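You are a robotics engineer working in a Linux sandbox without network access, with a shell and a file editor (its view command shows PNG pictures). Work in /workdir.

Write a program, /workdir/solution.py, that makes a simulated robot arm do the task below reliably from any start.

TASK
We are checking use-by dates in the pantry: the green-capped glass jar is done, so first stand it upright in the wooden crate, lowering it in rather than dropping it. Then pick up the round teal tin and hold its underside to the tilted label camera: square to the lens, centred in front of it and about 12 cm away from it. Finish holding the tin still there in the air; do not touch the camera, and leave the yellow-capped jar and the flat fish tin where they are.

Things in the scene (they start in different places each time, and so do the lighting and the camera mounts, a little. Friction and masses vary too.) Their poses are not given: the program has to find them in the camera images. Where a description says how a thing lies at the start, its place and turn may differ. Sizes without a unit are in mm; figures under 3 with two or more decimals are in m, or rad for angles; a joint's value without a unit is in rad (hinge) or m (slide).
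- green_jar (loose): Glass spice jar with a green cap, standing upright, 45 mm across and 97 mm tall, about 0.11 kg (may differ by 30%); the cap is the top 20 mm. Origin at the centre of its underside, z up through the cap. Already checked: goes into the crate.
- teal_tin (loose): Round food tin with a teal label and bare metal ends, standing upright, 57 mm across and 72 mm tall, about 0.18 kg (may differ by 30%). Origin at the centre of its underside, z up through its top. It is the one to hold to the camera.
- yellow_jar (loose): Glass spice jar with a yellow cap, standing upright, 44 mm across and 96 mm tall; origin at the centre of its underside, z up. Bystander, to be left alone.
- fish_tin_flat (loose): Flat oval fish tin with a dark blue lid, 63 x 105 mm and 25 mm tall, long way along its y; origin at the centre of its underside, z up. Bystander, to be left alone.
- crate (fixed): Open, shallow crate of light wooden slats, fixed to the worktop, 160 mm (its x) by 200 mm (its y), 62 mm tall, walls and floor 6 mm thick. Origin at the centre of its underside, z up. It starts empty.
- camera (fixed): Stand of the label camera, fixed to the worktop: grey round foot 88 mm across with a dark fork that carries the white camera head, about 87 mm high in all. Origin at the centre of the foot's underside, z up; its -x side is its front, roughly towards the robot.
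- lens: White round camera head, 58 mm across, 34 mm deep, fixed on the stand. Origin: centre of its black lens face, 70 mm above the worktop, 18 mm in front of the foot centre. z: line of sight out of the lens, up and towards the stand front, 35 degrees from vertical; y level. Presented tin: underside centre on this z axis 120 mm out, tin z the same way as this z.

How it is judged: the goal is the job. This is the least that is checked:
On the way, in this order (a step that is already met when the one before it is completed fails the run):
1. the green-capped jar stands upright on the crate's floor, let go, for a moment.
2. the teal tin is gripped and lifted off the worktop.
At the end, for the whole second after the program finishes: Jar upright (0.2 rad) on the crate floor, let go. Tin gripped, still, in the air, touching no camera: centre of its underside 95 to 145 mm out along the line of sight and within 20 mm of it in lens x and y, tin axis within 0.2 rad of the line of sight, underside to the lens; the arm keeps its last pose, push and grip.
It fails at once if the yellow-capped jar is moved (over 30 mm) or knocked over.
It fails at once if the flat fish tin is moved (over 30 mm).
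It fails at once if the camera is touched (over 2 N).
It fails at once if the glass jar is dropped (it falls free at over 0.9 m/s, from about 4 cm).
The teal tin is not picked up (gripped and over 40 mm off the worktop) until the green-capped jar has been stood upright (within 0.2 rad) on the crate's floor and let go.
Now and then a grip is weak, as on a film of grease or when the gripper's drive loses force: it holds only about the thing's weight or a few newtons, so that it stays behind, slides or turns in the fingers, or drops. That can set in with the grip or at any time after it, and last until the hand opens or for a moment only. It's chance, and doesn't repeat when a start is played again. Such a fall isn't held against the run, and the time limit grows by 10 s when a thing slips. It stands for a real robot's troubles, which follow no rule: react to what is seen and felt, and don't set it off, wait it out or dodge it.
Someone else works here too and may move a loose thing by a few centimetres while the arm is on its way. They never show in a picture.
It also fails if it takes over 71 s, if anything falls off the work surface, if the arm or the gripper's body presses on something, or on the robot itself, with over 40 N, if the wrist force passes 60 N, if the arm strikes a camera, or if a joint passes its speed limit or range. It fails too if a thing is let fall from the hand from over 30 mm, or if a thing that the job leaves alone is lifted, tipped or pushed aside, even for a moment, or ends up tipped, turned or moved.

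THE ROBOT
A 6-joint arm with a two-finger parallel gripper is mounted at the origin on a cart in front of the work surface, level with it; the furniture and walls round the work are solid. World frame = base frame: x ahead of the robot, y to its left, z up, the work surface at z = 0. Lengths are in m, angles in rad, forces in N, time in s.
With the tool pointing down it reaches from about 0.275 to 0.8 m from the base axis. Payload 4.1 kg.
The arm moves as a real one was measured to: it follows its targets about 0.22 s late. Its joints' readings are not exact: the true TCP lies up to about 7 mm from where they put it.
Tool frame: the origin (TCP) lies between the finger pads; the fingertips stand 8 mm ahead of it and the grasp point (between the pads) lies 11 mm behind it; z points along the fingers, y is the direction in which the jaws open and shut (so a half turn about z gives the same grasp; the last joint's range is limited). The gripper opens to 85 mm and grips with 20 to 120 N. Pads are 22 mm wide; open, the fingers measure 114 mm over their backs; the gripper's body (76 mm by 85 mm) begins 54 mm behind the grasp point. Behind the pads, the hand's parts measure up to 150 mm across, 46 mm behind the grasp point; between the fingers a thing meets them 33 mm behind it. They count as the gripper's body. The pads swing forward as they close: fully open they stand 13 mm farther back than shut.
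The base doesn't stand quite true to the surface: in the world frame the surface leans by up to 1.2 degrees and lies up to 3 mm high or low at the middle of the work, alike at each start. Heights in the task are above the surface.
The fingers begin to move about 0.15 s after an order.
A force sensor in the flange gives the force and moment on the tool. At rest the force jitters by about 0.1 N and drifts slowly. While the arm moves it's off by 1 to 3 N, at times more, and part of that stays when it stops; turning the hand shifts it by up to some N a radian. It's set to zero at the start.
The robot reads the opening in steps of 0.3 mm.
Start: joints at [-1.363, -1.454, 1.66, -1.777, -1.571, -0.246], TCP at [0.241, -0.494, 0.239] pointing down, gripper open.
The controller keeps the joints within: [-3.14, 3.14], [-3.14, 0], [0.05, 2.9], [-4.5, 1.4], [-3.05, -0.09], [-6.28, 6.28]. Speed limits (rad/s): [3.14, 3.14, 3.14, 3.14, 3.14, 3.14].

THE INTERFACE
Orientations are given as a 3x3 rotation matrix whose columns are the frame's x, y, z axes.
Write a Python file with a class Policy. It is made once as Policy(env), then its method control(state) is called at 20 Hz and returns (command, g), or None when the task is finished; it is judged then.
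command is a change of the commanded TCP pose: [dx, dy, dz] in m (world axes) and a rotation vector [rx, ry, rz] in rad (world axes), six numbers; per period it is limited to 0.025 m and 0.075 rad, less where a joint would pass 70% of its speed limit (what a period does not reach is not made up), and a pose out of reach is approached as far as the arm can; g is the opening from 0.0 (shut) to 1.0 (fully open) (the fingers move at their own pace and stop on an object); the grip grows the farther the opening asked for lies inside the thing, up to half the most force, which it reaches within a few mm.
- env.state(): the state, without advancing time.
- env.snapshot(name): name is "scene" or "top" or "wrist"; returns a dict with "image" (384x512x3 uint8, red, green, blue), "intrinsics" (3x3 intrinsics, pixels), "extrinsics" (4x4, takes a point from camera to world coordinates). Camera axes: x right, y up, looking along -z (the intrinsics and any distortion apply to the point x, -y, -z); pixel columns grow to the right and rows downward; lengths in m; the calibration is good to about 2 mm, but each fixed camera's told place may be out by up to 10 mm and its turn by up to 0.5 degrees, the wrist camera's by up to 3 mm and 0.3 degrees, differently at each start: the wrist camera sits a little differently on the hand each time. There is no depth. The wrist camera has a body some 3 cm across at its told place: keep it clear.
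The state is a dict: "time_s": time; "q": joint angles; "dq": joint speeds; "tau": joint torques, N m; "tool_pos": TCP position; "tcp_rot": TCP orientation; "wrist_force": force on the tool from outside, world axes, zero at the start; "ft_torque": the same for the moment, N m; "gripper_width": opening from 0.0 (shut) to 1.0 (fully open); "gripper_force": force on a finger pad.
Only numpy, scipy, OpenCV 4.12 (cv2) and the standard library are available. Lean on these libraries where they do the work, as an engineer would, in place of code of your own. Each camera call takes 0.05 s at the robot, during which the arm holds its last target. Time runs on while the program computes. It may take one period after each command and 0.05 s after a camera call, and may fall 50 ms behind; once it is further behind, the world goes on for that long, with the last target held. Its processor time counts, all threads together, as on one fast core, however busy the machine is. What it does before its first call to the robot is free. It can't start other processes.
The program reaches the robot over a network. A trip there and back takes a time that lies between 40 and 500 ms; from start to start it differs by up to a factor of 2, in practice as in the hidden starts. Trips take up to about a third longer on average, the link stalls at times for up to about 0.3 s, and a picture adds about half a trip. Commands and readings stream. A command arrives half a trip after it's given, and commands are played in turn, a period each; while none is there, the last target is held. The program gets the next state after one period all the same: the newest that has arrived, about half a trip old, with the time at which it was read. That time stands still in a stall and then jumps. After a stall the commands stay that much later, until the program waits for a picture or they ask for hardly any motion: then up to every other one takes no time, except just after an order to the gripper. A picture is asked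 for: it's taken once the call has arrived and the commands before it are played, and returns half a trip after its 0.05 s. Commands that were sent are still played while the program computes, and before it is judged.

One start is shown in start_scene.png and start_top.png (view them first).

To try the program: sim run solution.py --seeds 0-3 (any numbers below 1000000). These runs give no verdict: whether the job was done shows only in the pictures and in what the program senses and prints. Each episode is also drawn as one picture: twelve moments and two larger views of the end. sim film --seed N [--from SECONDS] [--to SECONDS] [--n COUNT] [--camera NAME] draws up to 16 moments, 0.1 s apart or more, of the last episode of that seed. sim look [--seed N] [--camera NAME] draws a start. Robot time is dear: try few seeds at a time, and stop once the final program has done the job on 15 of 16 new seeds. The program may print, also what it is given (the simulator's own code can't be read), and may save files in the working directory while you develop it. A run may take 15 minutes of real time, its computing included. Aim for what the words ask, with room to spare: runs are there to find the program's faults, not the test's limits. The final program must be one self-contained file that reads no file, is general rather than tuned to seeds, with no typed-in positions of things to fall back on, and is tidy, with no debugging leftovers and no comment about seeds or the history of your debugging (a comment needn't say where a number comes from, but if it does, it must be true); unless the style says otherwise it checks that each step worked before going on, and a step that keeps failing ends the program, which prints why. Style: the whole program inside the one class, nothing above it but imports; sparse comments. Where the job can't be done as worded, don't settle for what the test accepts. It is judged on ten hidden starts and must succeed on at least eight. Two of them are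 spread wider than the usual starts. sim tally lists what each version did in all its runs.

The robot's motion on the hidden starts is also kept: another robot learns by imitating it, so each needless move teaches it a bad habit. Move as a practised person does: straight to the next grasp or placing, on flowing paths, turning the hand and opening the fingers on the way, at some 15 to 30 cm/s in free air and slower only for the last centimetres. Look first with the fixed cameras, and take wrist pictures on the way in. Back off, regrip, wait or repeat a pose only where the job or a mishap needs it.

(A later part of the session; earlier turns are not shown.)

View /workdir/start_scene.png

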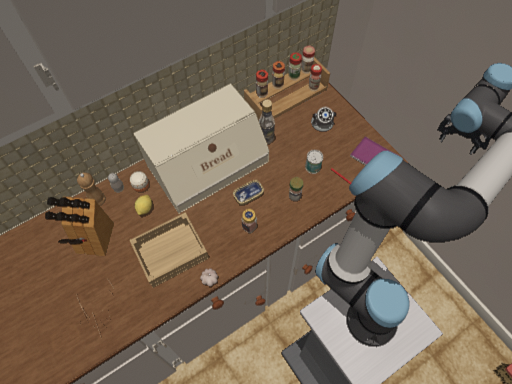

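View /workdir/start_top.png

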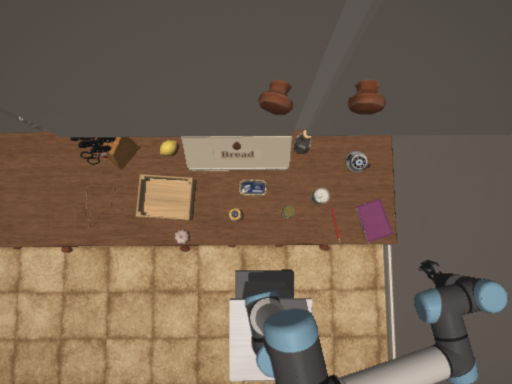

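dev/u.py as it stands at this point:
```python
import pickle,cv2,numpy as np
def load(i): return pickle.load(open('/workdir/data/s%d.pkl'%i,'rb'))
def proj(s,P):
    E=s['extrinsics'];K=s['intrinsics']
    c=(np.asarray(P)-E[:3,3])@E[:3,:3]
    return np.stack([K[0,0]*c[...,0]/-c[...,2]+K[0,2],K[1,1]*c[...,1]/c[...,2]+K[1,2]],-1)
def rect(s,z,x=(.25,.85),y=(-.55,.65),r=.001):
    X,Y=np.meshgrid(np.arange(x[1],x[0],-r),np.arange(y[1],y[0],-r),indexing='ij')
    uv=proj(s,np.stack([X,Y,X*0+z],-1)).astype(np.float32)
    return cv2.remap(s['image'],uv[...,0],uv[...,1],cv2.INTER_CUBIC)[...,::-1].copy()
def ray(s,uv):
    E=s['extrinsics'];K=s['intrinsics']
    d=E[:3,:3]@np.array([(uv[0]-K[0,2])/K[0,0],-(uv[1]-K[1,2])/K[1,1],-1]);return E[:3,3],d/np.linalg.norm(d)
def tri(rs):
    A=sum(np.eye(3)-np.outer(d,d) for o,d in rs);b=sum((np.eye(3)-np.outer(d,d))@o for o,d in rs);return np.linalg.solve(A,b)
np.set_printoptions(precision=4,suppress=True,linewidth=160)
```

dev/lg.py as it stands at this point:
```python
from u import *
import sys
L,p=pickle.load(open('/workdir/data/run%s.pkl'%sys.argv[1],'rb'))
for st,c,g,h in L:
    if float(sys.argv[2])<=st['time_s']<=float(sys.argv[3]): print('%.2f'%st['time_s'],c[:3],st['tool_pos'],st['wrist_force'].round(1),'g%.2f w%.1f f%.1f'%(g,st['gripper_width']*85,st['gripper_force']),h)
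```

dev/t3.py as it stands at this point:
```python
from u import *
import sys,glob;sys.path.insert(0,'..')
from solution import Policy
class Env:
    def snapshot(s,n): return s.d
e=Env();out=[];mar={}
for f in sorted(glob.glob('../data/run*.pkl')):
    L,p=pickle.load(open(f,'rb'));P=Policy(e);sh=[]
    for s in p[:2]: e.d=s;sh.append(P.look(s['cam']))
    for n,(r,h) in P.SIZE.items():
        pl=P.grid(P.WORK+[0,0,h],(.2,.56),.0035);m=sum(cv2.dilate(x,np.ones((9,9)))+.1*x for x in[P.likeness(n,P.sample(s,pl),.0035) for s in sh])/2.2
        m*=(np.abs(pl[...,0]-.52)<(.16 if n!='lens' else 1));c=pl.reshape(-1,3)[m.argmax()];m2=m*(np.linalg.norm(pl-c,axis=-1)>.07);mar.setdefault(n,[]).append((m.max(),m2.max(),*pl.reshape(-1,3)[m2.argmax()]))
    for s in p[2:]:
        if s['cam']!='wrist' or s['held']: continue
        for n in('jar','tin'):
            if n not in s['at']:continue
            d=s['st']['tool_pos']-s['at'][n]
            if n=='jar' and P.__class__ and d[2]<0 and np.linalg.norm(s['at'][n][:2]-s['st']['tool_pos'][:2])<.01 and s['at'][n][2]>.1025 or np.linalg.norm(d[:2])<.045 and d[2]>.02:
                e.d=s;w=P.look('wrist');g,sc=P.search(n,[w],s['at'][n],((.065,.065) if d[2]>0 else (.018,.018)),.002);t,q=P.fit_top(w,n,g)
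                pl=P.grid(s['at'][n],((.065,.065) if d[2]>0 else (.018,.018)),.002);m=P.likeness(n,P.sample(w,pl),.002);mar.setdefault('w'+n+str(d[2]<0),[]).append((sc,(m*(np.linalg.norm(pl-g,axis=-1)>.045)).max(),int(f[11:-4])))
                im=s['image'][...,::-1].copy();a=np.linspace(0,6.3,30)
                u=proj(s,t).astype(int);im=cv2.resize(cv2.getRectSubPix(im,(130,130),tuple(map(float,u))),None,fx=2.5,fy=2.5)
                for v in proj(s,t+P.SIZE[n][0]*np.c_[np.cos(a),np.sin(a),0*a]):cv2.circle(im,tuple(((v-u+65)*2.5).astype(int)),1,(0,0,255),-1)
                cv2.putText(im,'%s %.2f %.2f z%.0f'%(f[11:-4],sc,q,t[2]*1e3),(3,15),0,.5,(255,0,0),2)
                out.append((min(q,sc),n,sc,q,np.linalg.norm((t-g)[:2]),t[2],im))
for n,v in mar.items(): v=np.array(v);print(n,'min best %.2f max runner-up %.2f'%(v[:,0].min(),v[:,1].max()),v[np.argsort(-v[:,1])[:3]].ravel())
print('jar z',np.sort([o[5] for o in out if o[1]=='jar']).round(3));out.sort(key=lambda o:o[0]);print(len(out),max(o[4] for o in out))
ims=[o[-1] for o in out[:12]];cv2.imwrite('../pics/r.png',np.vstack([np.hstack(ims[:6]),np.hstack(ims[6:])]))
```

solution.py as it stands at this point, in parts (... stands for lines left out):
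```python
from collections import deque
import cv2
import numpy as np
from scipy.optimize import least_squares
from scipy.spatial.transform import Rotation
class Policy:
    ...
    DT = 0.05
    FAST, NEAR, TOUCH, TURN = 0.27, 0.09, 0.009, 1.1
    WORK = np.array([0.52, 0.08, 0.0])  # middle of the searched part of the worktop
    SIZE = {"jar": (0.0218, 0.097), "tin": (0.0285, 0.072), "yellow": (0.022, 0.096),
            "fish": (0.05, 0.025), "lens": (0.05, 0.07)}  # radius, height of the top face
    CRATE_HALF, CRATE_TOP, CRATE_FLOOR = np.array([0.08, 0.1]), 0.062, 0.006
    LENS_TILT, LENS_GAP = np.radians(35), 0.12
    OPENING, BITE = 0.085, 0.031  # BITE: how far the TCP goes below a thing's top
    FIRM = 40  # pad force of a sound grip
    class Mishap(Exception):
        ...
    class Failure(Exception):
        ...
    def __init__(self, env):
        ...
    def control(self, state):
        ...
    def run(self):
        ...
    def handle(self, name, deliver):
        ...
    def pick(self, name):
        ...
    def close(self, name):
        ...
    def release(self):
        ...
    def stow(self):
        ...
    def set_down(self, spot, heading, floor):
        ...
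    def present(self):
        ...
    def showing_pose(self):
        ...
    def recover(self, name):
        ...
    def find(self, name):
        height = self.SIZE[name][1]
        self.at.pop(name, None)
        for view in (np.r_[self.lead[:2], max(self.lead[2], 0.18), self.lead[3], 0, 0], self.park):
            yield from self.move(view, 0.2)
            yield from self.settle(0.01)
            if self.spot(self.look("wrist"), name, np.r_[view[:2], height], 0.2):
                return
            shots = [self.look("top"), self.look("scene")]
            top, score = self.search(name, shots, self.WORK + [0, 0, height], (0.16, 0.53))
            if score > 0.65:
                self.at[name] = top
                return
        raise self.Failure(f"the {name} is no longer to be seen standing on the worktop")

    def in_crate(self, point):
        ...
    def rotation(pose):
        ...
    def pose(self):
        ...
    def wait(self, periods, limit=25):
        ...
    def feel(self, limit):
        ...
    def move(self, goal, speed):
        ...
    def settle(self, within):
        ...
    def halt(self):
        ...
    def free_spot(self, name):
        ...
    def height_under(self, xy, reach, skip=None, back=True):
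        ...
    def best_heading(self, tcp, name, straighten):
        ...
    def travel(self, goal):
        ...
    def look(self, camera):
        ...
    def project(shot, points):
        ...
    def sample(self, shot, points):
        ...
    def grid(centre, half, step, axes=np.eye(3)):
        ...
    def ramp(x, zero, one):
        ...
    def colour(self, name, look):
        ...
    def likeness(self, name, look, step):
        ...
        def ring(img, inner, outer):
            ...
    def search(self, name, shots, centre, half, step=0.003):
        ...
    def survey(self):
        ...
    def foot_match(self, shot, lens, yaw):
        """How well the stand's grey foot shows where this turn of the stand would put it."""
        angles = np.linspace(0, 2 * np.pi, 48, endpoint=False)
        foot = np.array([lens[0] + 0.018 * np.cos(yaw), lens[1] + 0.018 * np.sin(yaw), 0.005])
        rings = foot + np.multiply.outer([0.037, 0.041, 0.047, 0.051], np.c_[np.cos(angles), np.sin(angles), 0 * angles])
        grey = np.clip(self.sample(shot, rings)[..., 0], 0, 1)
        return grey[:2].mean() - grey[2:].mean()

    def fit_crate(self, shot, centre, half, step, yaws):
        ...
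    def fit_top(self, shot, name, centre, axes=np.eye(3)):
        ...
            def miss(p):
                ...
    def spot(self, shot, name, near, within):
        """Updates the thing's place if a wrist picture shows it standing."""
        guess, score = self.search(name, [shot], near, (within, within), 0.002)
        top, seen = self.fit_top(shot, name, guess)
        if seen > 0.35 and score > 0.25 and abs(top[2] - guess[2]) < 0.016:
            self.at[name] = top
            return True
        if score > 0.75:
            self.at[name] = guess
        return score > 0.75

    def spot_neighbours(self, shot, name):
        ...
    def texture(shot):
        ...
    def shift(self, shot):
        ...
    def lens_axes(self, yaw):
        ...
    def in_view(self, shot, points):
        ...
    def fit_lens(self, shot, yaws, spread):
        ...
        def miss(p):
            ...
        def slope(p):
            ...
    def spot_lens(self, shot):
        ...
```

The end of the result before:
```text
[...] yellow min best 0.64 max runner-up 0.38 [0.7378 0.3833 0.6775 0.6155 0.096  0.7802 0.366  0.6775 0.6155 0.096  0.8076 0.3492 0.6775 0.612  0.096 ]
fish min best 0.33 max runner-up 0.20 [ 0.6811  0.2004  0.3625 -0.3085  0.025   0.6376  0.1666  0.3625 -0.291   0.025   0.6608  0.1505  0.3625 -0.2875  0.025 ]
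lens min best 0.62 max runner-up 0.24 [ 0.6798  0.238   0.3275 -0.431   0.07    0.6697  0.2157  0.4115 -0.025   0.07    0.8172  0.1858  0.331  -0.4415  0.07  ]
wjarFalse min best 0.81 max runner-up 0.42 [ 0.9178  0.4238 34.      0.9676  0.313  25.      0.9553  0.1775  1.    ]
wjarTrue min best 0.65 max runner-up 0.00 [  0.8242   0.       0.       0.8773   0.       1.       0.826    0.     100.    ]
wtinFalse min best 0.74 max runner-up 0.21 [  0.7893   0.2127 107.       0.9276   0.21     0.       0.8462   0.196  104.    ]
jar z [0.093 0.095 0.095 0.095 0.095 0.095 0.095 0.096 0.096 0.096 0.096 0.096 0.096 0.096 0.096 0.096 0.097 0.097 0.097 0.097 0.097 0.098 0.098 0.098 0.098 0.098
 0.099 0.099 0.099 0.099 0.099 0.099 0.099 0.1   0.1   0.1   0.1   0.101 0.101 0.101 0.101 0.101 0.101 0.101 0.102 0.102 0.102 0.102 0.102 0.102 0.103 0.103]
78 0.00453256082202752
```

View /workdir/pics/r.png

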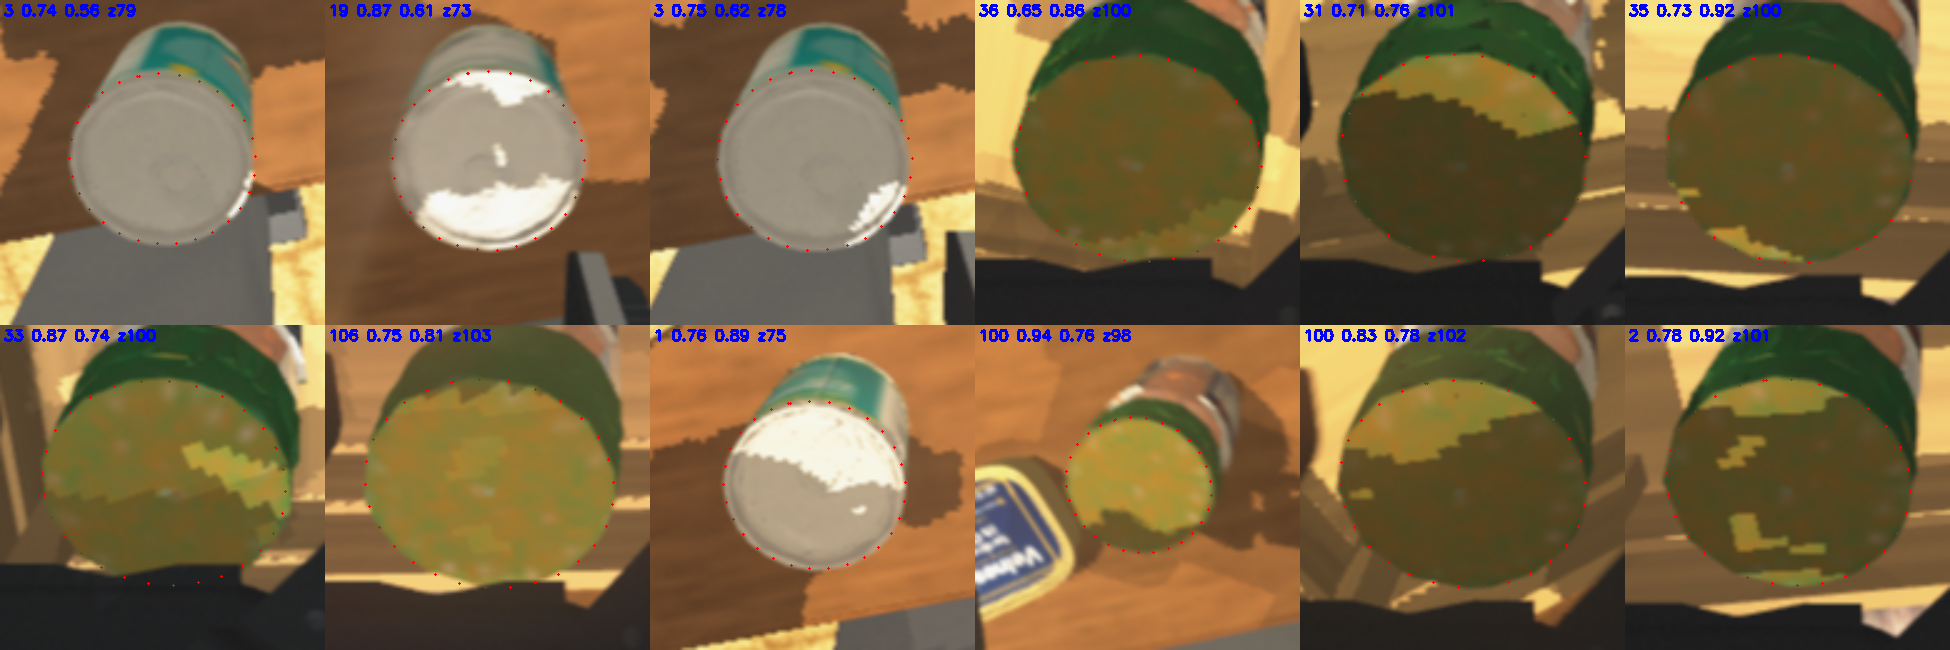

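```bash
cd /workdir; python3 - <<'E'
s=open('solution.py').read()
s=s.replace("abs(top[2] - guess[2]) < 0.016","abs(top[2] - guess[2]) < 0.011").replace("score > 0.75","score > 0.65")
open('solution.py','w').write(s)
E
cd dev; cat > sp.py <<'E'
from u import *
import sys
rows=[]
for sd in sys.argv[1:]:
    L,p=pickle.load(open('/workdir/data/run%s.pkl'%sd,'rb'));im=np.full((300,1900,3),255,np.uint8)
    t,i=np.unique([l[0]['time_s'] for l in L],return_index=True);P=np.array([l[0]['tool_pos'] for l in L])[i];g=np.array([l[0]['gripper_width'] for l in L])[i]
    v=np.linalg.norm(np.gradient(P,t,axis=0),axis=1)
    for y,c in((v,(0,0,255)),(P[:,2],(255,0,0)),(g*.085,(0,150,0))): cv2.polylines(im,[np.c_[t*75,295-y*900].astype(np.int32)],False,c,2)
    cv2.polylines(im,[np.c_[1650-P[:,1]*450+20,295-P[:,2]*900].astype(np.int32)],False,(0,0,0),1)
    for s in p: cv2.line(im,(int(s['t']*75),0),(int(s['t']*75),20),(0,0,0),2)
    rows.append(im)
cv2.imwrite('../pics/r.png',np.vstack(rows))
E
python3 sp.py 101 103 104 105; sed -n 1,330p ../solution.py
```

View /workdir/pics/r.png

```text
from collections import deque

import cv2
import numpy as np
from scipy.optimize import least_squares
from scipy.spatial.transform import Rotation


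class Policy:
    """Stands the green-capped jar in the crate, then shows the teal tin's underside to the lens.

    A pose is [x, y, z, heading, tilt about world x, tilt about world y]. The job is a generator
    that leads a point along straight legs; the arm is sent that point's running mean.
    """

    DT = 0.05
    FAST, NEAR, TOUCH, TURN = 0.27, 0.09, 0.009, 1.1
    WORK = np.array([0.52, 0.08, 0.0])  # middle of the searched part of the worktop
    SIZE = {"jar": (0.0218, 0.097), "tin": (0.0285, 0.072), "yellow": (0.022, 0.096),
            "fish": (0.05, 0.025), "lens": (0.05, 0.07)}  # radius, height of the top face
    CRATE_HALF, CRATE_TOP, CRATE_FLOOR = np.array([0.08, 0.1]), 0.062, 0.006
    LENS_TILT, LENS_GAP = np.radians(35), 0.12
    OPENING, BITE = 0.085, 0.031  # BITE: how far the TCP goes below a thing's top
    FIRM = 40  # pad force of a sound grip

    class Mishap(Exception):
        """Something went wrong that another try may put right."""

    class Failure(Exception):
        """The job cannot go on."""

    def __init__(self, env):
        self.env = env
        self.wood, self.at = {}, {}
        self.grip, self.held = 1.0, None
        self.mind_grip = self.weak = False
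        self.job = self.run()

    def control(self, state):
        self.state = state
        try:
            return next(self.job, None)
        except self.Failure as why:
            print("Stopped:", why)
            return None

    # ---- the job

    def run(self):
        self.sent = self.pose()
        self.lead, self.park = self.sent.copy(), self.sent.copy()
        self.trail = deque([self.lead.copy()] * 7, maxlen=7)
        self.forces = deque([self.state["wrist_force"]], maxlen=12)
        self.survey()
        yield from self.handle("jar", self.stow)
        yield from self.handle("tin", self.present)
        print("Done: the jar stands in the crate and the tin is held to the lens.")

    def handle(self, name, deliver):
        trouble = None
        for _ in range(6):
            try:
                if trouble:
                    yield from self.recover(name)
                    if name == "jar" and self.in_crate(self.at[name]):
                        return
                yield from self.pick(name)
                yield from deliver()
                return
            except self.Mishap as why:
                trouble = why
                print(f"{name}: {why}")
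        raise self.Failure(f"gave up on the {name}: {trouble}")

    def pick(self, name):
        bite = [0, 0, self.BITE]
        top, heading = self.at[name], self.lead[3]
        around = np.linalg.norm((top - self.lead[:3])[:2]) < 0.012 and self.lead[2] < top[2]
        if not around:
            heading = self.best_heading(top - bite, name, 0.6)
            yield from self.travel(np.r_[top + [0, 0, 0.07], heading, 0, 0])
            yield from self.move(np.r_[top + [0, 0, 0.033], heading, 0, 0], 0.15)
            yield from self.wait(3)
            shot = self.look("wrist")
            if not self.spot(shot, name, top, 0.065):
                raise self.Mishap("not standing where it was seen")
            self.spot_neighbours(shot, name)
            top = self.at[name]
            heading = self.best_heading(top - bite, name, 0.0)
            way = np.linalg.norm((top - self.lead[:3])[:2]) + 0.075 * abs(heading - self.lead[3])
            over = top[2] + 0.015
            if way > 0.018:
                over = max(top[2], self.height_under(top[:2], 0.075 + way, back=False)) + 0.025
            yield from self.move(np.r_[top[:2], over, heading, 0, 0], 0.12)
        yield from self.move(np.r_[top - bite, heading, 0, 0], self.NEAR)
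        yield from self.settle(0.014)
        yield from self.close(name)

    def close(self, name):
        across = 2 * self.SIZE[name][0]
        while self.grip > 0:  # gently onto the thing: the pads swing forward and press it down
            gap = self.grip * self.OPENING - across
            self.grip = max(self.grip - (0.085 if gap > 0.01 else 0.03), 0.0) if gap > -0.006 else 0.0
            yield from self.wait(1, limit=np.inf)
        for _ in range(20):
            if self.state["gripper_force"] > self.FIRM:
                break
            yield from self.wait(1, limit=np.inf)
        if abs(self.state["gripper_width"] * self.OPENING - across) > 0.005:
            raise self.Mishap("the fingers did not close on it")
        self.held, self.home, self.hang = name, self.lead.copy(), self.state["tool_pos"][2]
        self.mind_grip, self.weak_since = True, None
        shot = self.look("wrist")
        tool = np.eye(4)
        tool[:3, :3], tool[:3, 3] = self.state["tcp_rot"], self.state["tool_pos"]
        self.mount = np.linalg.inv(tool) @ shot["extrinsics"]
        self.label = self.texture(shot)[30:66, 35:90]

    def release(self):
        self.grip, self.held = 1.0, None
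        for _ in range(40):
            yield from self.wait(1, limit=np.inf)
            if self.state["gripper_width"] > 0.78:
                self.forces.extend([self.state["wrist_force"]] * self.forces.maxlen)
                return
        raise self.Failure("the hand does not open")

    def stow(self):
        spot = self.crate[:2] * (1 - 0.015 / np.linalg.norm(self.crate[:2]))
        heading = self.best_heading(np.r_[spot, self.hang + self.CRATE_FLOOR], "jar", 0.3)
        if not (yield from self.set_down(spot, heading, self.CRATE_FLOOR)) or not self.in_crate(self.at["jar"]):
            raise self.Mishap("not seen upright in the crate")

    def set_down(self, spot, heading, floor):
        """Lowers the held thing until it touches and lets go. True if it is then seen upright."""
        name = self.held
        if np.linalg.norm(spot - self.lead[:2]) > 0.01 or self.lead[2] > self.hang + floor + 0.04:
            yield from self.travel(np.r_[spot, self.hang + floor + 0.065, heading, 0, 0])
            self.mind_grip = False
            yield from self.move(np.r_[spot, self.hang + floor + 0.035, heading, 0, 0], 0.15)
        self.mind_grip = False
        rest = self.hang + floor
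        earliest = rest + 0.004 + min(0.0025 * self.shift(self.look("wrist")), 0.03)
        for above, speed in ((0.011, 0.1), (0.0, 0.05)):
            if self.lead[2] > earliest + above:
                yield from self.move(np.r_[spot, earliest + above, heading, 0, 0], speed)
        while self.state["wrist_force"][2] - np.median(self.forces, axis=0)[2] < 4:
            z = self.state["tool_pos"][2]
            if self.weak and z < rest - 0.8 * floor:  # it slides up the pads without a push to feel
                break
            if z < rest - 0.022:
                raise self.Mishap("felt nothing under it")
            # Staying just ahead of the arm bounds the push, however late the link is.
            self.lead[2] = min(self.lead[2], max(self.lead[2] - self.TOUCH * self.DT, z - 0.0035))
            yield from self.wait(1, limit=np.inf)
        if self.state["tool_pos"][2] > earliest + 0.012:
            raise self.Mishap("it met something too high up")
        self.halt()
        yield from self.release()
        self.at[name] = np.r_[spot, floor + self.SIZE[name][1]]
        return self.spot(self.look("wrist"), name, self.at[name], 0.018)

    def present(self):
        yield from self.travel(self.showing_pose())
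        yield from self.wait(3)
        for attempt in range(5):
            shot = self.look("wrist")
            if self.shift(shot) > 2.5:
                raise self.Mishap("it shifted in the fingers")
            seen = self.spot_lens(shot)
            goal = self.showing_pose()
            if attempt and seen and np.linalg.norm(goal[:3] - self.state["tool_pos"]) < 0.007:
                yield from self.wait(2)
                while self.weak_since is not None:
                    yield from self.wait(1)
                return
            yield from self.move(goal, self.NEAR)
            yield from self.settle(0.0015)
        raise self.Failure("cannot confirm that the tin is in front of the lens")

    def showing_pose(self):
        axes = self.lens_axes(self.lens_yaw)
        reach = self.LENS_GAP + self.SIZE["tin"][1] - self.BITE
        return np.r_[self.at["lens"] + reach * axes[:, 2], self.lead[3], -self.LENS_TILT * axes[:2, 1]]

    def recover(self, name):
        """Leaves the thing standing at a known place and the hand open."""
        self.mind_grip = False
        if self.held:
            if np.linalg.norm(self.lead[:2] - self.home[:2]) < 0.06:
                spot, heading = self.home[:2], self.home[3]
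            else:
                spot = self.free_spot(name)
                heading = self.best_heading(np.r_[spot, self.hang], name, 0.3)
            if (yield from self.set_down(spot, heading, 0.0)):
                return
        yield from self.release()
        yield from self.find(name)

    def find(self, name):
        height = self.SIZE[name][1]
        self.at.pop(name, None)
        for view in (np.r_[self.lead[:2], max(self.lead[2], 0.18), self.lead[3], 0, 0], self.park):
            yield from self.move(view, 0.2)
            yield from self.settle(0.01)
            if self.spot(self.look("wrist"), name, np.r_[view[:2], height], 0.2):
                return
            shots = [self.look("top"), self.look("scene")]
            top, score = self.search(name, shots, self.WORK + [0, 0, height], (0.16, 0.53))
            if score > 0.65:
                self.at[name] = top
                return
        raise self.Failure(f"the {name} is no longer to be seen standing on the worktop")

    def in_crate(self, point):
        return (np.abs((point[:2] - self.crate[:2]) @ self.crate_axes) < self.CRATE_HALF - 0.015).all()

    # ---- motion

    @staticmethod
    def rotation(pose):
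        return Rotation.from_rotvec([*pose[4:], 0]) * Rotation.from_euler("xz", [np.pi, pose[3]])

    def pose(self):
        R = self.state["tcp_rot"]
        tilt = Rotation.align_vectors(R[:, 2], [0, 0, -1])[0]
        x = tilt.inv().apply(R[:, 0])
        return np.r_[self.state["tool_pos"], np.arctan2(x[1], x[0]), tilt.as_rotvec()[:2]]

    def wait(self, periods, limit=25):
        for _ in range(periods):
            self.trail.append(self.lead.copy())
            step = np.mean(self.trail, axis=0) - self.sent
            step /= max(1, np.linalg.norm(step[:3]) / 0.02, np.linalg.norm(step[3:]) / 0.065)
            turn = self.rotation(self.sent + step) * self.rotation(self.sent).inv()
            self.sent = self.sent + step
            yield np.r_[step[:3], turn.as_rotvec()], self.grip
            self.feel(limit)

    def feel(self, limit):
        now, force = self.state["time_s"], self.state["wrist_force"]
        push = force - np.median(self.forces, axis=0)
        self.forces.append(force)
        if np.linalg.norm(push) > limit:
            self.halt()
            self.lead[:3] += 0.004 * push / np.linalg.norm(push)
            self.forces.extend([force] * self.forces.maxlen)
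            raise self.Mishap("bumped into something")
        if not self.held:
            return
        if self.state["gripper_width"] * self.OPENING < 2 * self.SIZE[self.held][0] - 0.015:
            self.held, self.lead = None, self.sent.copy()
            raise self.Mishap("it slipped out of the fingers")
        if self.state["gripper_force"] > self.FIRM:
            self.weak_since = None
        elif self.weak_since is None:
            self.weak_since = now
        self.weak = self.weak_since is not None and now - self.weak_since > 0.08
        # A weakly held jar that is already well on its way is best set down in the crate.
        if self.weak and self.mind_grip and (self.held == "tin" or np.linalg.norm(self.sent[:2] - self.home[:2]) < 0.04):
            self.lead = self.sent.copy()
            raise self.Mishap("the grip went weak")

    def move(self, goal, speed):
        way = goal - self.lead
        periods = max(1, round(max(np.linalg.norm(way[:3]) / speed, np.linalg.norm(way[3:]) / self.TURN) / self.DT))
        for _ in range(periods):
            self.lead = self.lead + way / periods
            yield from self.wait(1)

    def settle(self, within):
        for _ in range(40):
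            yield from self.wait(1)
            if np.allclose(self.sent, self.lead) and np.linalg.norm(self.state["tool_pos"] - self.lead[:3]) < within:
                return
        raise self.Failure("the arm does not reach its target")

    def halt(self):
        self.lead = np.r_[self.state["tool_pos"], self.sent[3:]]
        self.trail.extend([self.lead.copy()] * self.trail.maxlen)

    def free_spot(self, name):
        """The nearest place with room for the hand, or else where the thing was picked up."""
        xy = self.grid(self.home[:3], (0.09, 0.4), 0.01)[..., :2].reshape(-1, 2)
        around = self.grid(np.zeros(3), (0.04, 0.04), 0.01).reshape(-1, 3)
        tint = self.sample(self.overview, np.c_[xy, np.zeros(len(xy))][:, None] + around)[..., :2]
        free = (np.abs(tint).max(axis=(1, 2)) < 0.3) & (self.height_under(xy, 0.07, name) == 0)
        xy = np.vstack([xy[free], self.home[:2]])
        return xy[np.linalg.norm(xy - self.lead[:2], axis=1).argmin()]

    def height_under(self, xy, reach, skip=None, back=True):
        """Height of the tallest thing within reach of each of the points."""
        local = np.abs((xy - self.crate[:2]) @ self.crate_axes) - self.CRATE_HALF
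        height = np.where(np.abs(local.max(axis=-1) + 0.003) < reach + 0.003, self.CRATE_TOP, 0.0)
        for name, top in self.at.items():
            if name != skip:
                near = np.linalg.norm(xy - top[:2], axis=-1) < self.SIZE[name][0] + reach
                height = np.maximum(height, near * (top[2] + 0.02 * (name == "lens")))
        depth = xy[..., 0] + reach - 0.645  # the bread bin's sloping front bounds the free space
        return np.maximum(height, (back & (depth > 0)) * np.minimum(0.075 + 1.35 * depth, 0.22))

    def best_heading(self, tcp, name, straighten):
        """The heading that leaves room round the open hand for the least turning."""
        parts = np.array([(x, side * y, z) for side in (-1, 1) for x, y, z in (
            (-0.012, 0.057, -0.008), (0.012, 0.057, -0.008), (-0.018, 0.075, 0.03), (0.018, 0.075, 0.03),
            (0.038, 0.043, 0.06), (-0.038, 0.043, 0.06))] + [(0.095, -0.023, 0.115), (0.07, -0.023, 0.115)])
        headings = self.lead[3] + np.arange(-31, 32) * 0.1
        headings = headings[np.abs(headings) < 4]
        xy = (parts[:, 0] + 1j * parts[:, 1]) * np.exp(1j * headings)[:, None]
        xy = tcp[:2] + np.stack([xy.real, xy.imag], axis=-1)
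        turn = np.abs(headings - self.lead[3])
        cost = 0.5 * turn + 0.6 * (turn > 0) * (straighten == 0) + straighten * np.abs(headings + 0.2)
        for reach, weight in ((0.0, 20), (0.004, 6), (0.008, 4), (0.013, 2), (0.02, 1), (0.03, 0.4)):
            cost += weight * (self.height_under(xy, reach, name) > tcp[2] + parts[:, 2]).any(axis=1)
        return headings[cost.argmin()]

    def travel(self, goal):
        """Up if need be, then along a taut line over whatever lies between."""
        start = self.lead.copy()
        share = np.linspace(0, 1, 41)
        line = start + share[:, None] * (goal - start)
        hang = self.hang if self.held else 0.015
        need = np.max([self.height_under(line[:, :2], reach, self.held, back) + room for reach, back, room in (
            (0.035, True, hang + 0.01), (0.055, False, hang + 0.03), (0.09, False, 0.04))], axis=0)
        need[0] = max(need[0], hang + 0.075)
        need[[0, -1]] = max(need[0], start[2]), goal[2]
        i = 0
        if need[0] > start[2] + 0.003:
            yield from self.move(np.r_[start[:2], min(need[0], start[2] + 0.015), start[3:]], 0.12)
            yield from self.move(np.r_[start[:2], need[0], start[3:]], 0.22)
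```

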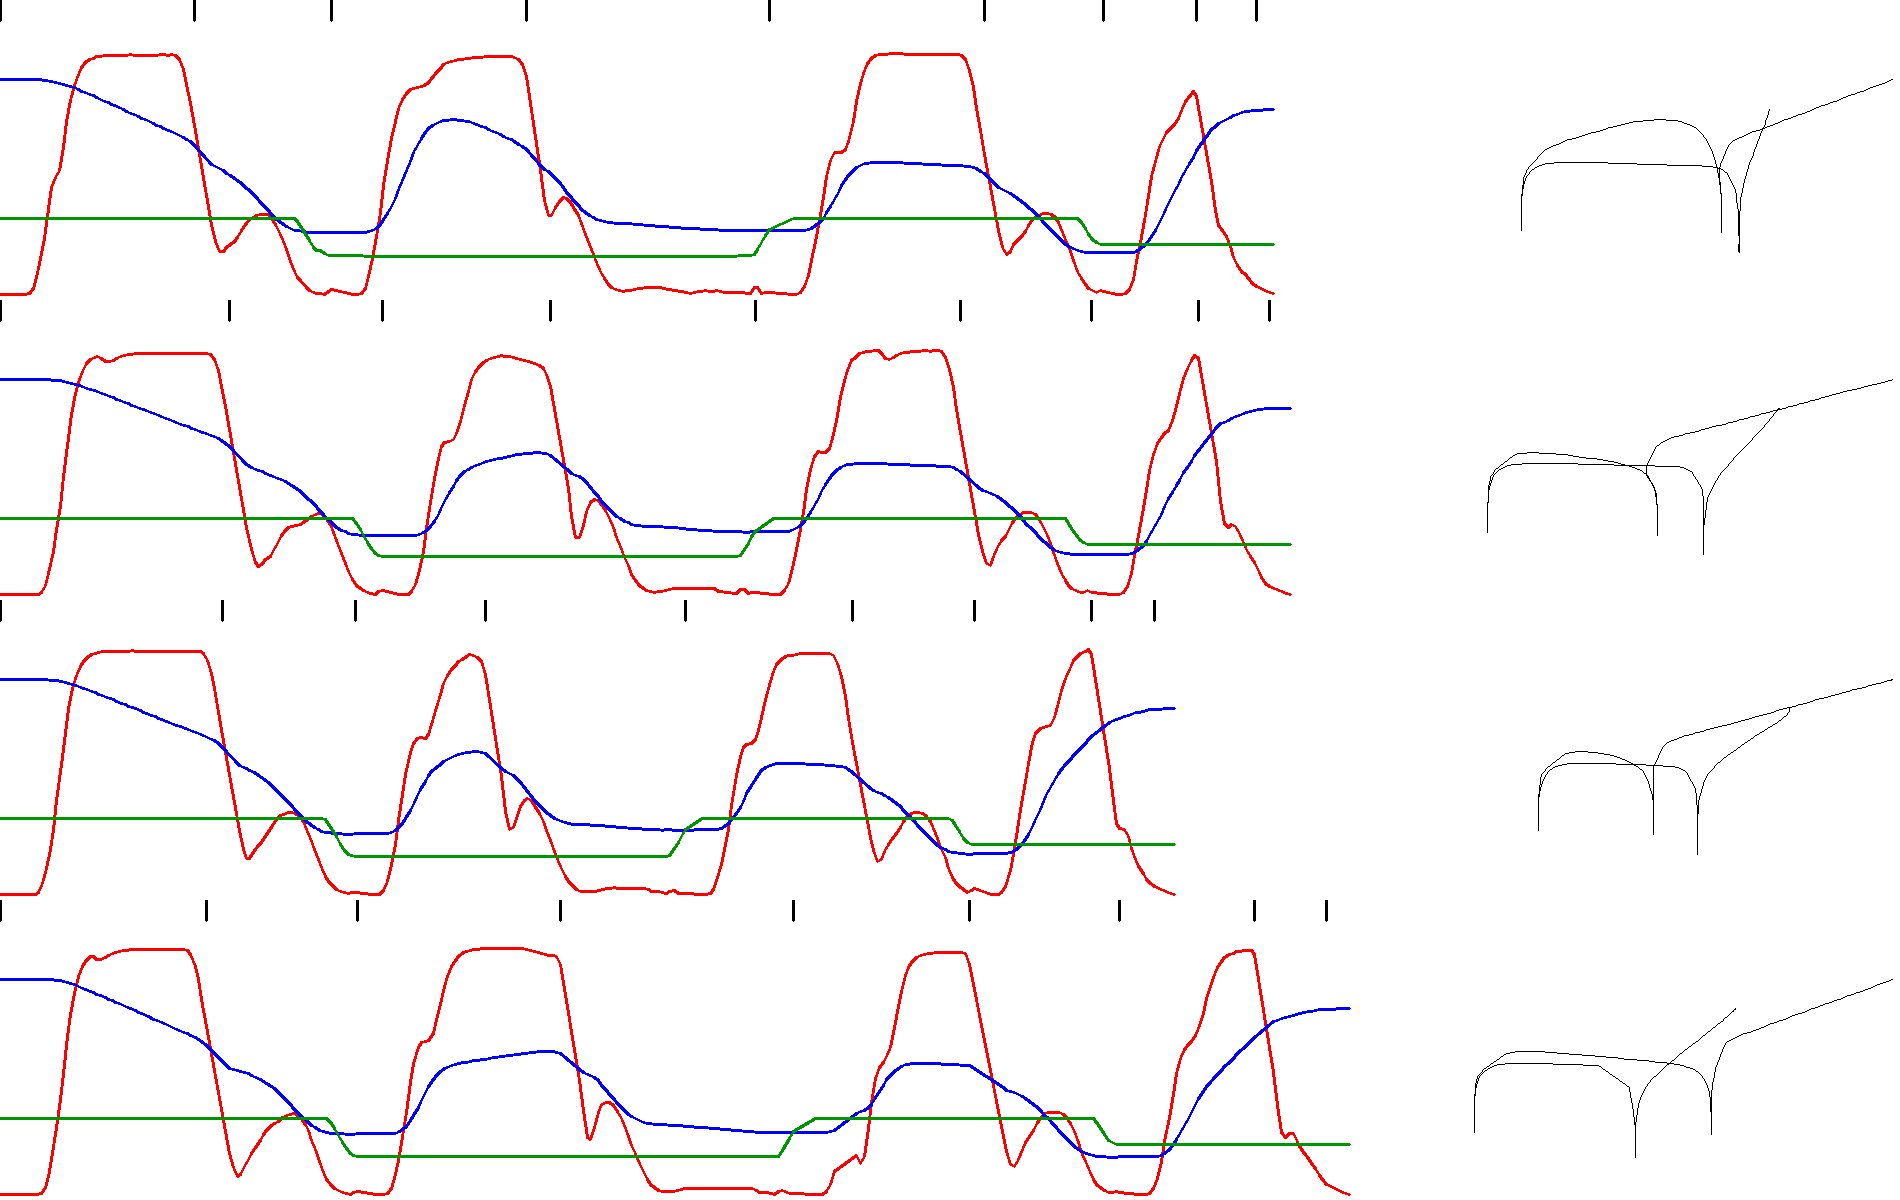

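```bash
cd /workdir; python3 - <<'E'
s=open('solution.py').read()
def rep(a,b):
    global s
    assert a in s,a
    s=s.replace(a,b)
rep("earliest = rest + 0.004 +","earliest = rest + 0.0025 +")
rep('''            if self.weak and z < rest - 0.8 * floor:  # it slides up the pads without a push to feel
                break
''','''            if self.weak and z < rest - (0.005 if floor else 0):
                break  # a weakly held thing slides up the pads with no push to feel
''')
rep('''        start = self.lead.copy()
        share''','''        start = self.lead.copy()
        if np.linalg.norm((goal - start)[:2]) < 0.015:
            yield from self.move(goal, 0.15)
            return
        share''')
rep('''        need[0] = max(need[0], hang + 0.075)
        need[[0, -1]] = max(need[0], start[2]), goal[2]
''','''        need[[0, -1]] = max(need[0], hang + 0.075, start[2]), goal[2]
''')
rep('''        if self.weak and self.mind_grip and (self.held == "tin" or np.linalg.norm(self.sent[:2] - self.home[:2]) < 0.04):
''','''        carry_on = self.held == "jar" and np.linalg.norm(self.sent[:2] - self.home[:2]) > 0.04
        if self.weak and self.mind_grip and not carry_on:
''')
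rep('''        rings = foot + np.multiply.outer([0.037, 0.041, 0.047, 0.051], np.c_[np.cos(angles), np.sin(angles), 0 * angles])
''','''        spokes = np.c_[np.cos(angles), np.sin(angles), 0 * angles]
        rings = foot + np.multiply.outer([0.037, 0.041, 0.047, 0.051], spokes)
''')
rep("self.mind_grip, self.weak_since = True, None","self.mind_grip, self.weak, self.weak_since = True, False, None")
rep("        self.wood, self.at = {}, {}\n","        self.wood = {}  # the worktop's colour in each camera\n        self.at = {}  # the centre of each thing's top\n")
rep("0.27, 0.09, 0.009, 1.1","0.27, 0.09, 0.009, 1.1  # m/s, and rad/s for turning")
open('solution.py','w').write(s)
E
awk 'length>120' solution.py; sed -n '330,$p' solution.py; sim run solution.py --seeds 2000-2007
```

```text
        need[[0, -1]] = max(need[0], hang + 0.075, start[2]), goal[2]
        i = 0
        if need[0] > start[2] + 0.003:
            yield from self.move(np.r_[start[:2], min(need[0], start[2] + 0.015), start[3:]], 0.12)
            yield from self.move(np.r_[start[:2], need[0], start[3:]], 0.22)
        while i < 40:
            slope = (need[i + 1:] - need[i]) / np.arange(1, 41 - i)
            i = 40 - np.argmax(slope[::-1] > slope.max() - 1e-9)
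            yield from self.move(np.r_[line[i, :2], need[i], line[i, 3:]], self.FAST)

    # ---- seeing

    def look(self, camera):
        """A picture with shadow-free channels: greenness and blueness (worktop 0, grey 1), log light."""
        shot = dict(self.env.snapshot(camera))
        rgb = cv2.LUT(shot["image"], np.log(np.arange(256, dtype=np.float32) + 8))
        shot["look"] = cv2.transform(rgb, np.array([[-1, 1, 0], [0, -1, 1], [0.3, 0.5, 0.2]]))
        few = self.sample(shot, self.grid(self.WORK, (0.12, 0.5), 0.006)).reshape(-1, 3)
        wood = few[(few[:, 0] < -0.25) & (few[:, 1] < -0.15)]
        if len(wood) > 200:
            self.wood[camera] = np.median(wood, axis=0)
        green, blue, light = self.wood.get(camera, (-0.45, -0.5, 4.6))
        scale = np.array([[-1 / green, 0, 0, 1], [0, -1 / blue, 0, 1], [0, 0, 1, -light]], float)
        shot["look"] = cv2.transform(shot["look"], scale)
        return shot

    @staticmethod
    def project(shot, points):
        E, K = shot["extrinsics"], shot["intrinsics"]
        c = (points - E[:3, 3]) @ (E[:3, :3] * [1, -1, -1] @ K.T)
        return c[..., :2] / np.maximum(c[..., 2:], 1e-3)

    def sample(self, shot, points):
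        uv = self.project(shot, points).astype(np.float32)
        return cv2.remap(shot["look"], uv, None, cv2.INTER_LINEAR)

    @staticmethod
    def grid(centre, half, step, axes=np.eye(3)):
        u, v = (np.arange(-round(h / step), round(h / step) + 1) * step for h in half)
        return centre + u[:, None, None] * axes[:, 0] + v[None, :, None] * axes[:, 1]

    @staticmethod
    def ramp(x, zero, one):
        return np.clip((x - zero) / (one - zero), 0, 1)

    def colour(self, name, look):
        green, blue, light = np.moveaxis(look, -1, 0)
        ramp = self.ramp
        if name == "jar":
            return ramp(green, 0.2, 0.4) * ramp(green, 1.2, 0.92) * ramp(blue, 0.15, -0.15)
        return ramp(green, 0.55, 0.8) * ramp(blue, 0.3, 0.55) * ramp(blue, 1.9, 1.5) * ramp(light, -0.3, 0.2)

    def likeness(self, name, look, step):
        """How much each cell of a plane looks like the middle of the thing's top, up to 1."""
        green, blue, light = cv2.split(look)
        ramp = self.ramp

        def ring(img, inner, outer):
            n = int(outer / step)
            r = np.hypot(*np.mgrid[-n:n + 1, -n:n + 1]) * step
            kernel = ((r >= inner) & (r <= outer)).astype(np.float32)
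            return cv2.filter2D(img, -1, kernel / kernel.sum(), borderType=cv2.BORDER_CONSTANT)

        bluish = ramp(blue, 0.3, 1.2)
        if name in ("jar", "tin"):
            top, r = self.colour(name, look), self.SIZE[name][0]
            disc = ring(top, 0, r - 0.0015) - ring(top, r + 0.0025, r + 0.01)
            return disc - ring(bluish, 0, 0.012) if name == "jar" else disc
        if name == "yellow":
            return np.sqrt(np.maximum(ring(ramp(blue, -0.1, -0.7) - bluish, 0.014, 0.021), 0)
                           * np.abs(ring(bluish, 0, 0.009)))
        if name == "fish":
            lid = ramp(blue, 1.1, 1.6) * ramp(green, 0.8, 1.1)
            return ring(lid, 0, 0.03) - ring(lid, 0.06, 0.07)
        grey = ring(ramp(green, 0.5, 0.8) * ramp(blue, 0.3, 0.6), 0, 0.028)
        dot = ring(blue, 0, 0.005) - ring(blue, 0.011, 0.024)
        return grey * ramp(dot, 0, 1.2) * ramp(ring(light, 0, 0.01) - ring(light, 0.015, 0.024), 0, 0.3)

    def search(self, name, shots, centre, half, step=0.003):
        """Where the pictures best agree on the thing's top, at the centre's height: point, score."""
        plane = self.grid(centre, np.add(half, 0.04), step)
        inside = (np.abs(plane - centre)[..., :2] <= half).all(axis=-1)
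        maps = [inside * self.likeness(name, self.sample(s, plane), step) for s in shots]
        n = round(0.015 / step)
        total = sum(cv2.dilate(m, np.ones((2 * n + 1,) * 2)) + 0.1 * m for m in maps) / len(maps) / 1.1
        i, j = np.unravel_index(total.argmax(), total.shape)
        near = np.s_[max(i - 2 * n, 0):i + 2 * n + 1, max(j - 2 * n, 0):j + 2 * n + 1]
        peaks = [plane[near].reshape(-1, 3)[m[near].argmax()] for m in maps]
        return np.average(peaks, axis=0, weights=[max(m[near].max(), 1e-3) ** 2 for m in maps]), total[i, j]

    def survey(self):
        self.overview = self.look("top")
        shots = [self.overview, self.look("scene")]
        for name, (_, height) in self.SIZE.items():
            half = (0.25 if name == "lens" else 0.16, 0.53)
            self.at[name], score = self.search(name, shots, self.WORK + [0, 0, height], half, 0.0035)
            if score < (0.15 if name == "fish" else 0.3):
                raise self.Failure(f"the fixed cameras do not show the {name}")
        _, centre, yaw = self.fit_crate(shots[0], self.WORK, (0.13, 0.55), 0.006, np.arange(0, np.pi, 0.17))
        fits = [self.fit_crate(shot, centre, (0.03, 0.03), 0.004, yaw + np.arange(-2, 3) * 0.07) for shot in shots]
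        score, self.crate, yaw = (np.mean(column, axis=0) for column in zip(*fits))
        if score < 0.25:
            raise self.Failure("the fixed cameras do not show the crate")
        self.crate_axes = Rotation.from_euler("z", yaw).as_matrix()[:2, :2]
        lens = self.at["lens"]
        yaws = np.arctan2(lens[1], lens[0]) + np.arange(-1.2, 1.21, 0.1)
        faces = [self.search("lens", [shot], lens, (0.02, 0.02), 0.001)[0] for shot in shots]
        yaw = max(yaws, key=lambda a: sum(self.foot_match(shot, face, a) for shot, face in zip(shots, faces)))
        self.lens_yaw = self.fit_lens(shots[1], yaw + np.arange(-0.3, 0.31, 0.1), 0.018)[1]

    def foot_match(self, shot, lens, yaw):
        """How well the stand's grey foot shows where this turn of the stand would put it."""
        angles = np.linspace(0, 2 * np.pi, 48, endpoint=False)
        foot = np.array([lens[0] + 0.018 * np.cos(yaw), lens[1] + 0.018 * np.sin(yaw), 0.005])
        spokes = np.c_[np.cos(angles), np.sin(angles), 0 * angles]
        rings = foot + np.multiply.outer([0.037, 0.041, 0.047, 0.051], spokes)
        grey = np.clip(self.sample(shot, rings)[..., 0], 0, 1)
        return grey[:2].mean() - grey[2:].mean()

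    def fit_crate(self, shot, centre, half, step, yaws):
        plane = self.grid(np.r_[centre[:2], self.CRATE_TOP], np.add(half, 0.144), step)
        green, blue, light = cv2.split(self.sample(shot, plane))
        pale = self.ramp(green, 0.1, 0.3) * self.ramp(np.abs(blue), 0.55, 0.35) + self.ramp(light, 0, 0.6)
        fits = []
        for yaw in yaws:
            local = self.grid(np.zeros(3), (0.144, 0.144), step, Rotation.from_euler("z", -yaw).as_matrix())
            out = (np.abs(local[..., :2]) - self.CRATE_HALF).max(axis=-1)
            rim, whole, around = (out <= 0) & (out > -0.008), out <= 0, (out > 0.002) & (out < 0.014)
            kernel = (rim / rim.sum() + whole / whole.sum()) / 4 - around / around.sum() / 2
            _, score, _, (j, i) = cv2.minMaxLoc(cv2.matchTemplate(pale, kernel.astype(np.float32), cv2.TM_CCORR))
            fits.append((score, plane[i + len(kernel) // 2, j + len(kernel) // 2], yaw))
        return max(fits, key=lambda fit: fit[0])

    def fit_top(self, shot, name, centre, axes=np.eye(3)):
        """Fits the rim of a round top; its size gives the range. Returns centre, share of rim seen."""
        radius, eye = self.SIZE[name][0], shot["extrinsics"][:3, 3]
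        angles = np.linspace(0, 2 * np.pi, 72, endpoint=False)
        spokes = np.c_[np.cos(angles), np.sin(angles)]
        for span in (0.007, 0.003):
            radii = radius + np.arange(-span - 0.001, span + 0.001, 0.00025)
            look = self.sample(shot, centre + radii[:, None] * (spokes @ axes[:, :2].T)[:, None])
            top = self.colour(name, look)
            edge = np.linalg.norm((look[:, 6:] - look[:, :-6]) * [1, 0.7, 0.5], axis=-1)
            edge = np.minimum(edge, 1.0) * (top[:, :-6] - top[:, 6:])
            edge = cv2.blur(edge, (3, 1))
            good = edge.max(axis=1) > 0.15
            if good.sum() < 15:
                return centre, 0.0
            rim = (radii[3:-3][edge.argmax(axis=1), None] * spokes)[good]

            def miss(p):
                return (np.linalg.norm(rim - p[:2], axis=1) - p[2]) * 1000

            fit = least_squares(miss, [0, 0, radius], loss="cauchy", f_scale=0.5, x_scale=0.001, max_nfev=15)
            centre = eye + (centre + axes[:, :2] @ fit.x[:2] - eye) * radius / fit.x[2]
        return centre, (np.abs(fit.fun) < 0.9).sum() / len(angles)

    def spot(self, shot, name, near, within):
        """Updates the thing's place if a wrist picture shows it standing."""
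        guess, score = self.search(name, [shot], near, (within, within), 0.002)
        top, seen = self.fit_top(shot, name, guess)
        if seen > 0.35 and score > 0.25 and abs(top[2] - guess[2]) < 0.011:
            self.at[name] = top
            return True
        if score > 0.65:
            self.at[name] = guess
        return score > 0.65

    def spot_neighbours(self, shot, name):
        for other in {"yellow", "tin"} - {name}:
            if np.linalg.norm(self.at[other] - self.at[name]) < 0.17:
                top, score = self.search(other, [shot], self.at[other], (0.05, 0.05))
                if score > 0.7:
                    self.at[other] = top

    @staticmethod
    def texture(shot):
        side = shot["look"][170:265, 170:300]
        return (cv2.GaussianBlur(side, (0, 0), 1) - cv2.GaussianBlur(side, (0, 0), 4)) * np.float32([0.4, 0.4, 1])

    def shift(self, shot):
        """How many pixels the held thing's side has moved since it was gripped."""
        match = cv2.matchTemplate(self.texture(shot), self.label, cv2.TM_CCOEFF_NORMED)
        away = np.hypot(*np.mgrid[-30:30, -35:41])
        best = np.argmax(match - 0.08 * (away > 2.5))
        return away.flat[best] if match.flat[best] > 0.35 else np.inf

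    def lens_axes(self, yaw):
        return Rotation.from_euler("yz", [-self.LENS_TILT, yaw]).as_matrix()

    def in_view(self, shot, points):
        """Which points are in the picture and not behind the hand or the held tin."""
        u, v = np.moveaxis(self.project(shot, points), -1, 0)
        seen = (u > 2) & (u < 509) & (v > 2) & (v < 381)
        if self.held:
            eye = self.mount[:3, 3]
            E = self.mount @ np.linalg.inv(shot["extrinsics"])
            ray = points @ E[:3, :3].T + E[:3, 3] - eye
            for z in np.linspace(-self.BITE, self.hang, 5):
                seen &= np.linalg.norm(eye[:2] + ray[..., :2] * (z - eye[2]) / ray[..., 2:], axis=-1) > 0.031
            seen &= v < 240
        return seen

    def fit_lens(self, shot, yaws, spread):
        """Matches the face (white boss, black ring with eight lamps, white rim): centre, yaw, match."""
        centre, eye = self.at["lens"], shot["extrinsics"][:3, 3]
        blur = max(0.7 * np.linalg.norm(centre - eye) / shot["intrinsics"][0, 0], 0.0008)
        flat = self.grid(np.zeros(3), (0.0285, 0.0285), 0.0015)
        r, angle = np.linalg.norm(flat, axis=-1), np.arctan2(flat[..., 1], flat[..., 0])
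        lamp = np.abs(r * np.exp(1j * ((angle + np.pi / 8) % (np.pi / 4) - np.pi / 8)) - 0.0188)
        face = np.tanh(np.max([0.0127 - r, 0.0026 - lamp, r - 0.0251], axis=0) / blur).astype(np.float32)
        mask = ((r > 0.0085) & (r < 0.028)).astype(np.float32)
        fits = []
        for yaw in yaws:
            plane = self.grid(centre, (0.0285 + spread,) * 2, 0.0015, self.lens_axes(yaw))
            light, seen = self.sample(shot, plane)[..., 2], self.in_view(shot, plane).astype(np.float32)
            n, sx, sy, sxx, syy, sxy = (cv2.matchTemplate(seen * light ** a, mask * face ** b, cv2.TM_CCORR)
                                        for a, b in ((0, 0), (1, 0), (0, 1), (2, 0), (0, 2), (1, 1)))
            match = (n * sxy - sx * sy) / np.sqrt(np.maximum((n * sxx - sx ** 2) * (n * syy - sy ** 2), 1))
            _, score, _, (j, i) = cv2.minMaxLoc(match * (n > 0.4 * mask.sum()))
            fits.append((score, plane[i + len(flat) // 2, j + len(flat) // 2], yaw))
        score, centre, yaw = max(fits, key=lambda fit: fit[0])
        if score < 0.3:
            return centre, yaw, 0.0
        use = (mask > 0) & self.in_view(shot, centre + flat @ self.lens_axes(yaw).T)
        flat, face = flat[use][None], face[use] - face[use].mean()
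        face /= np.linalg.norm(face)

        def miss(p):
            light = self.sample(shot, centre + p[:3] * 0.01 + flat @ self.lens_axes(yaw + p[3] * 0.3).T)[0, :, 2]
            light = light - light.mean()
            return np.r_[light / max(np.linalg.norm(light), 1e-6) - face, 0.04 * p[2]]

        def slope(p):
            return np.array([miss(p + d) - miss(p - d) for d in np.eye(4) * 0.04]).T / 0.08

        fit = least_squares(miss, np.zeros(4), slope, max_nfev=8)
        return centre + fit.x[:3] * 0.01, yaw + fit.x[3] * 0.3, 1 - fit.cost

    def spot_lens(self, shot):
        centre, yaw, match = self.fit_lens(shot, self.lens_yaw + np.arange(-0.3, 0.31, 0.15), 0.021)
        if match > 0.6:
            self.at["lens"], self.lens_yaw = centre, yaw
        return match > 0.6
seed 2000: ran (18.02 s)
  peaks (forces smoothed over 0.04 s; joint_speed as a share of its limit): {'wrist_N': 15.47, 'joint_speed': 0.19}; upsets: ['green_jar was moved 18 mm at 2.5 s']
  printed:
    Done: the jar stands in the crate and the tin is held to the lens.
seed 2001: ran (18.42 s, 0.05 s of it while the program computed)
  peaks (forces smoothed over 0.04 s; joint_speed as a share of its limit): {'wrist_N': 10.32, 'joint_speed': 0.2}
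  printed:
    Done: the jar stands in the crate and the tin is held to the lens.
seed 2002: ran (20.04 s, 0.1 s of it while the program computed)
  peaks (forces smoothed over 0.04 s; joint_speed as a share of its limit): {'wrist_N': 14.35, 'joint_speed': 0.26}
  printed:
    jar: the grip went weak
    Done: the jar stands in the crate and the tin is held to the lens.
seed 2003: ran (18.05 s, 0.06 s of it while the program computed)
  peaks (forces smoothed over 0.04 s; joint_speed as a share of its limit): {'wrist_N': 13.55, 'joint_speed': 0.28}
  printed:
    Done: the jar stands in the crate and the tin is held to the lens.
seed 2004: ran (21.05 s, 0.05 s of it while the program computed)
  peaks (forces smoothed over 0.04 s; joint_speed as a share of its limit): {'wrist_N': 12.19, 'joint_speed': 0.34}; upsets: ['green_jar was moved 35 mm at 2.2 s']
  printed:
    jar: the grip went weak
    Done: the jar stands in the crate and the tin is held to the lens.
seed 2005: ran (16.88 s, 0.07 s of it while the program computed)
  peaks (forces smoothed over 0.04 s; joint_speed as a share of its limit): {'wrist_N': 8.54, 'joint_speed': 0.22}; upsets: ['green_jar was moved 27 mm at 1.9 s']
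  printed:
    Done: the jar stands in the crate and the tin is held to the lens.
seed 2006: ran (17.08 s, 0.08 s of it while the program computed)
  peaks (forces smoothed over 0.04 s; joint_speed as a share of its limit): {'wrist_N': 12.28, 'joint_speed': 0.49}; upsets: ['green_jar was moved 24 mm at 2.9 s']
  printed:
    Done: the jar stands in the crate and the tin is held to the lens.
seed 2007: ran (18.12 s, 0.08 s of it while the program computed)
  peaks (forces smoothed over 0.04 s; joint_speed as a share of its limit): {'wrist_N': 13.68, 'joint_speed': 0.21}; upsets: ['green_jar was moved 34 mm at 2.8 s']
  printed:
    Done: the jar stands in the crate and the tin is held to the lens.
seed 2000 drawn, picture: /workdir/pics/film_68_2000.png
seed 2001 drawn, picture: /workdir/pics/film_68_2001.png
seed 2002 drawn, picture: /workdir/pics/film_68_2002.png
seed 2003 drawn, picture: /workdir/pics/film_68_2003.png
seed 2004 drawn, picture: /workdir/pics/film_68_2004.png
seed 2005 drawn, picture: /workdir/pics/film_68_2005.png
seed 2006 drawn, picture: /workdir/pics/film_68_2006.png
seed 2007 drawn, picture: /workdir/pics/film_68_2007.png
8 run
```

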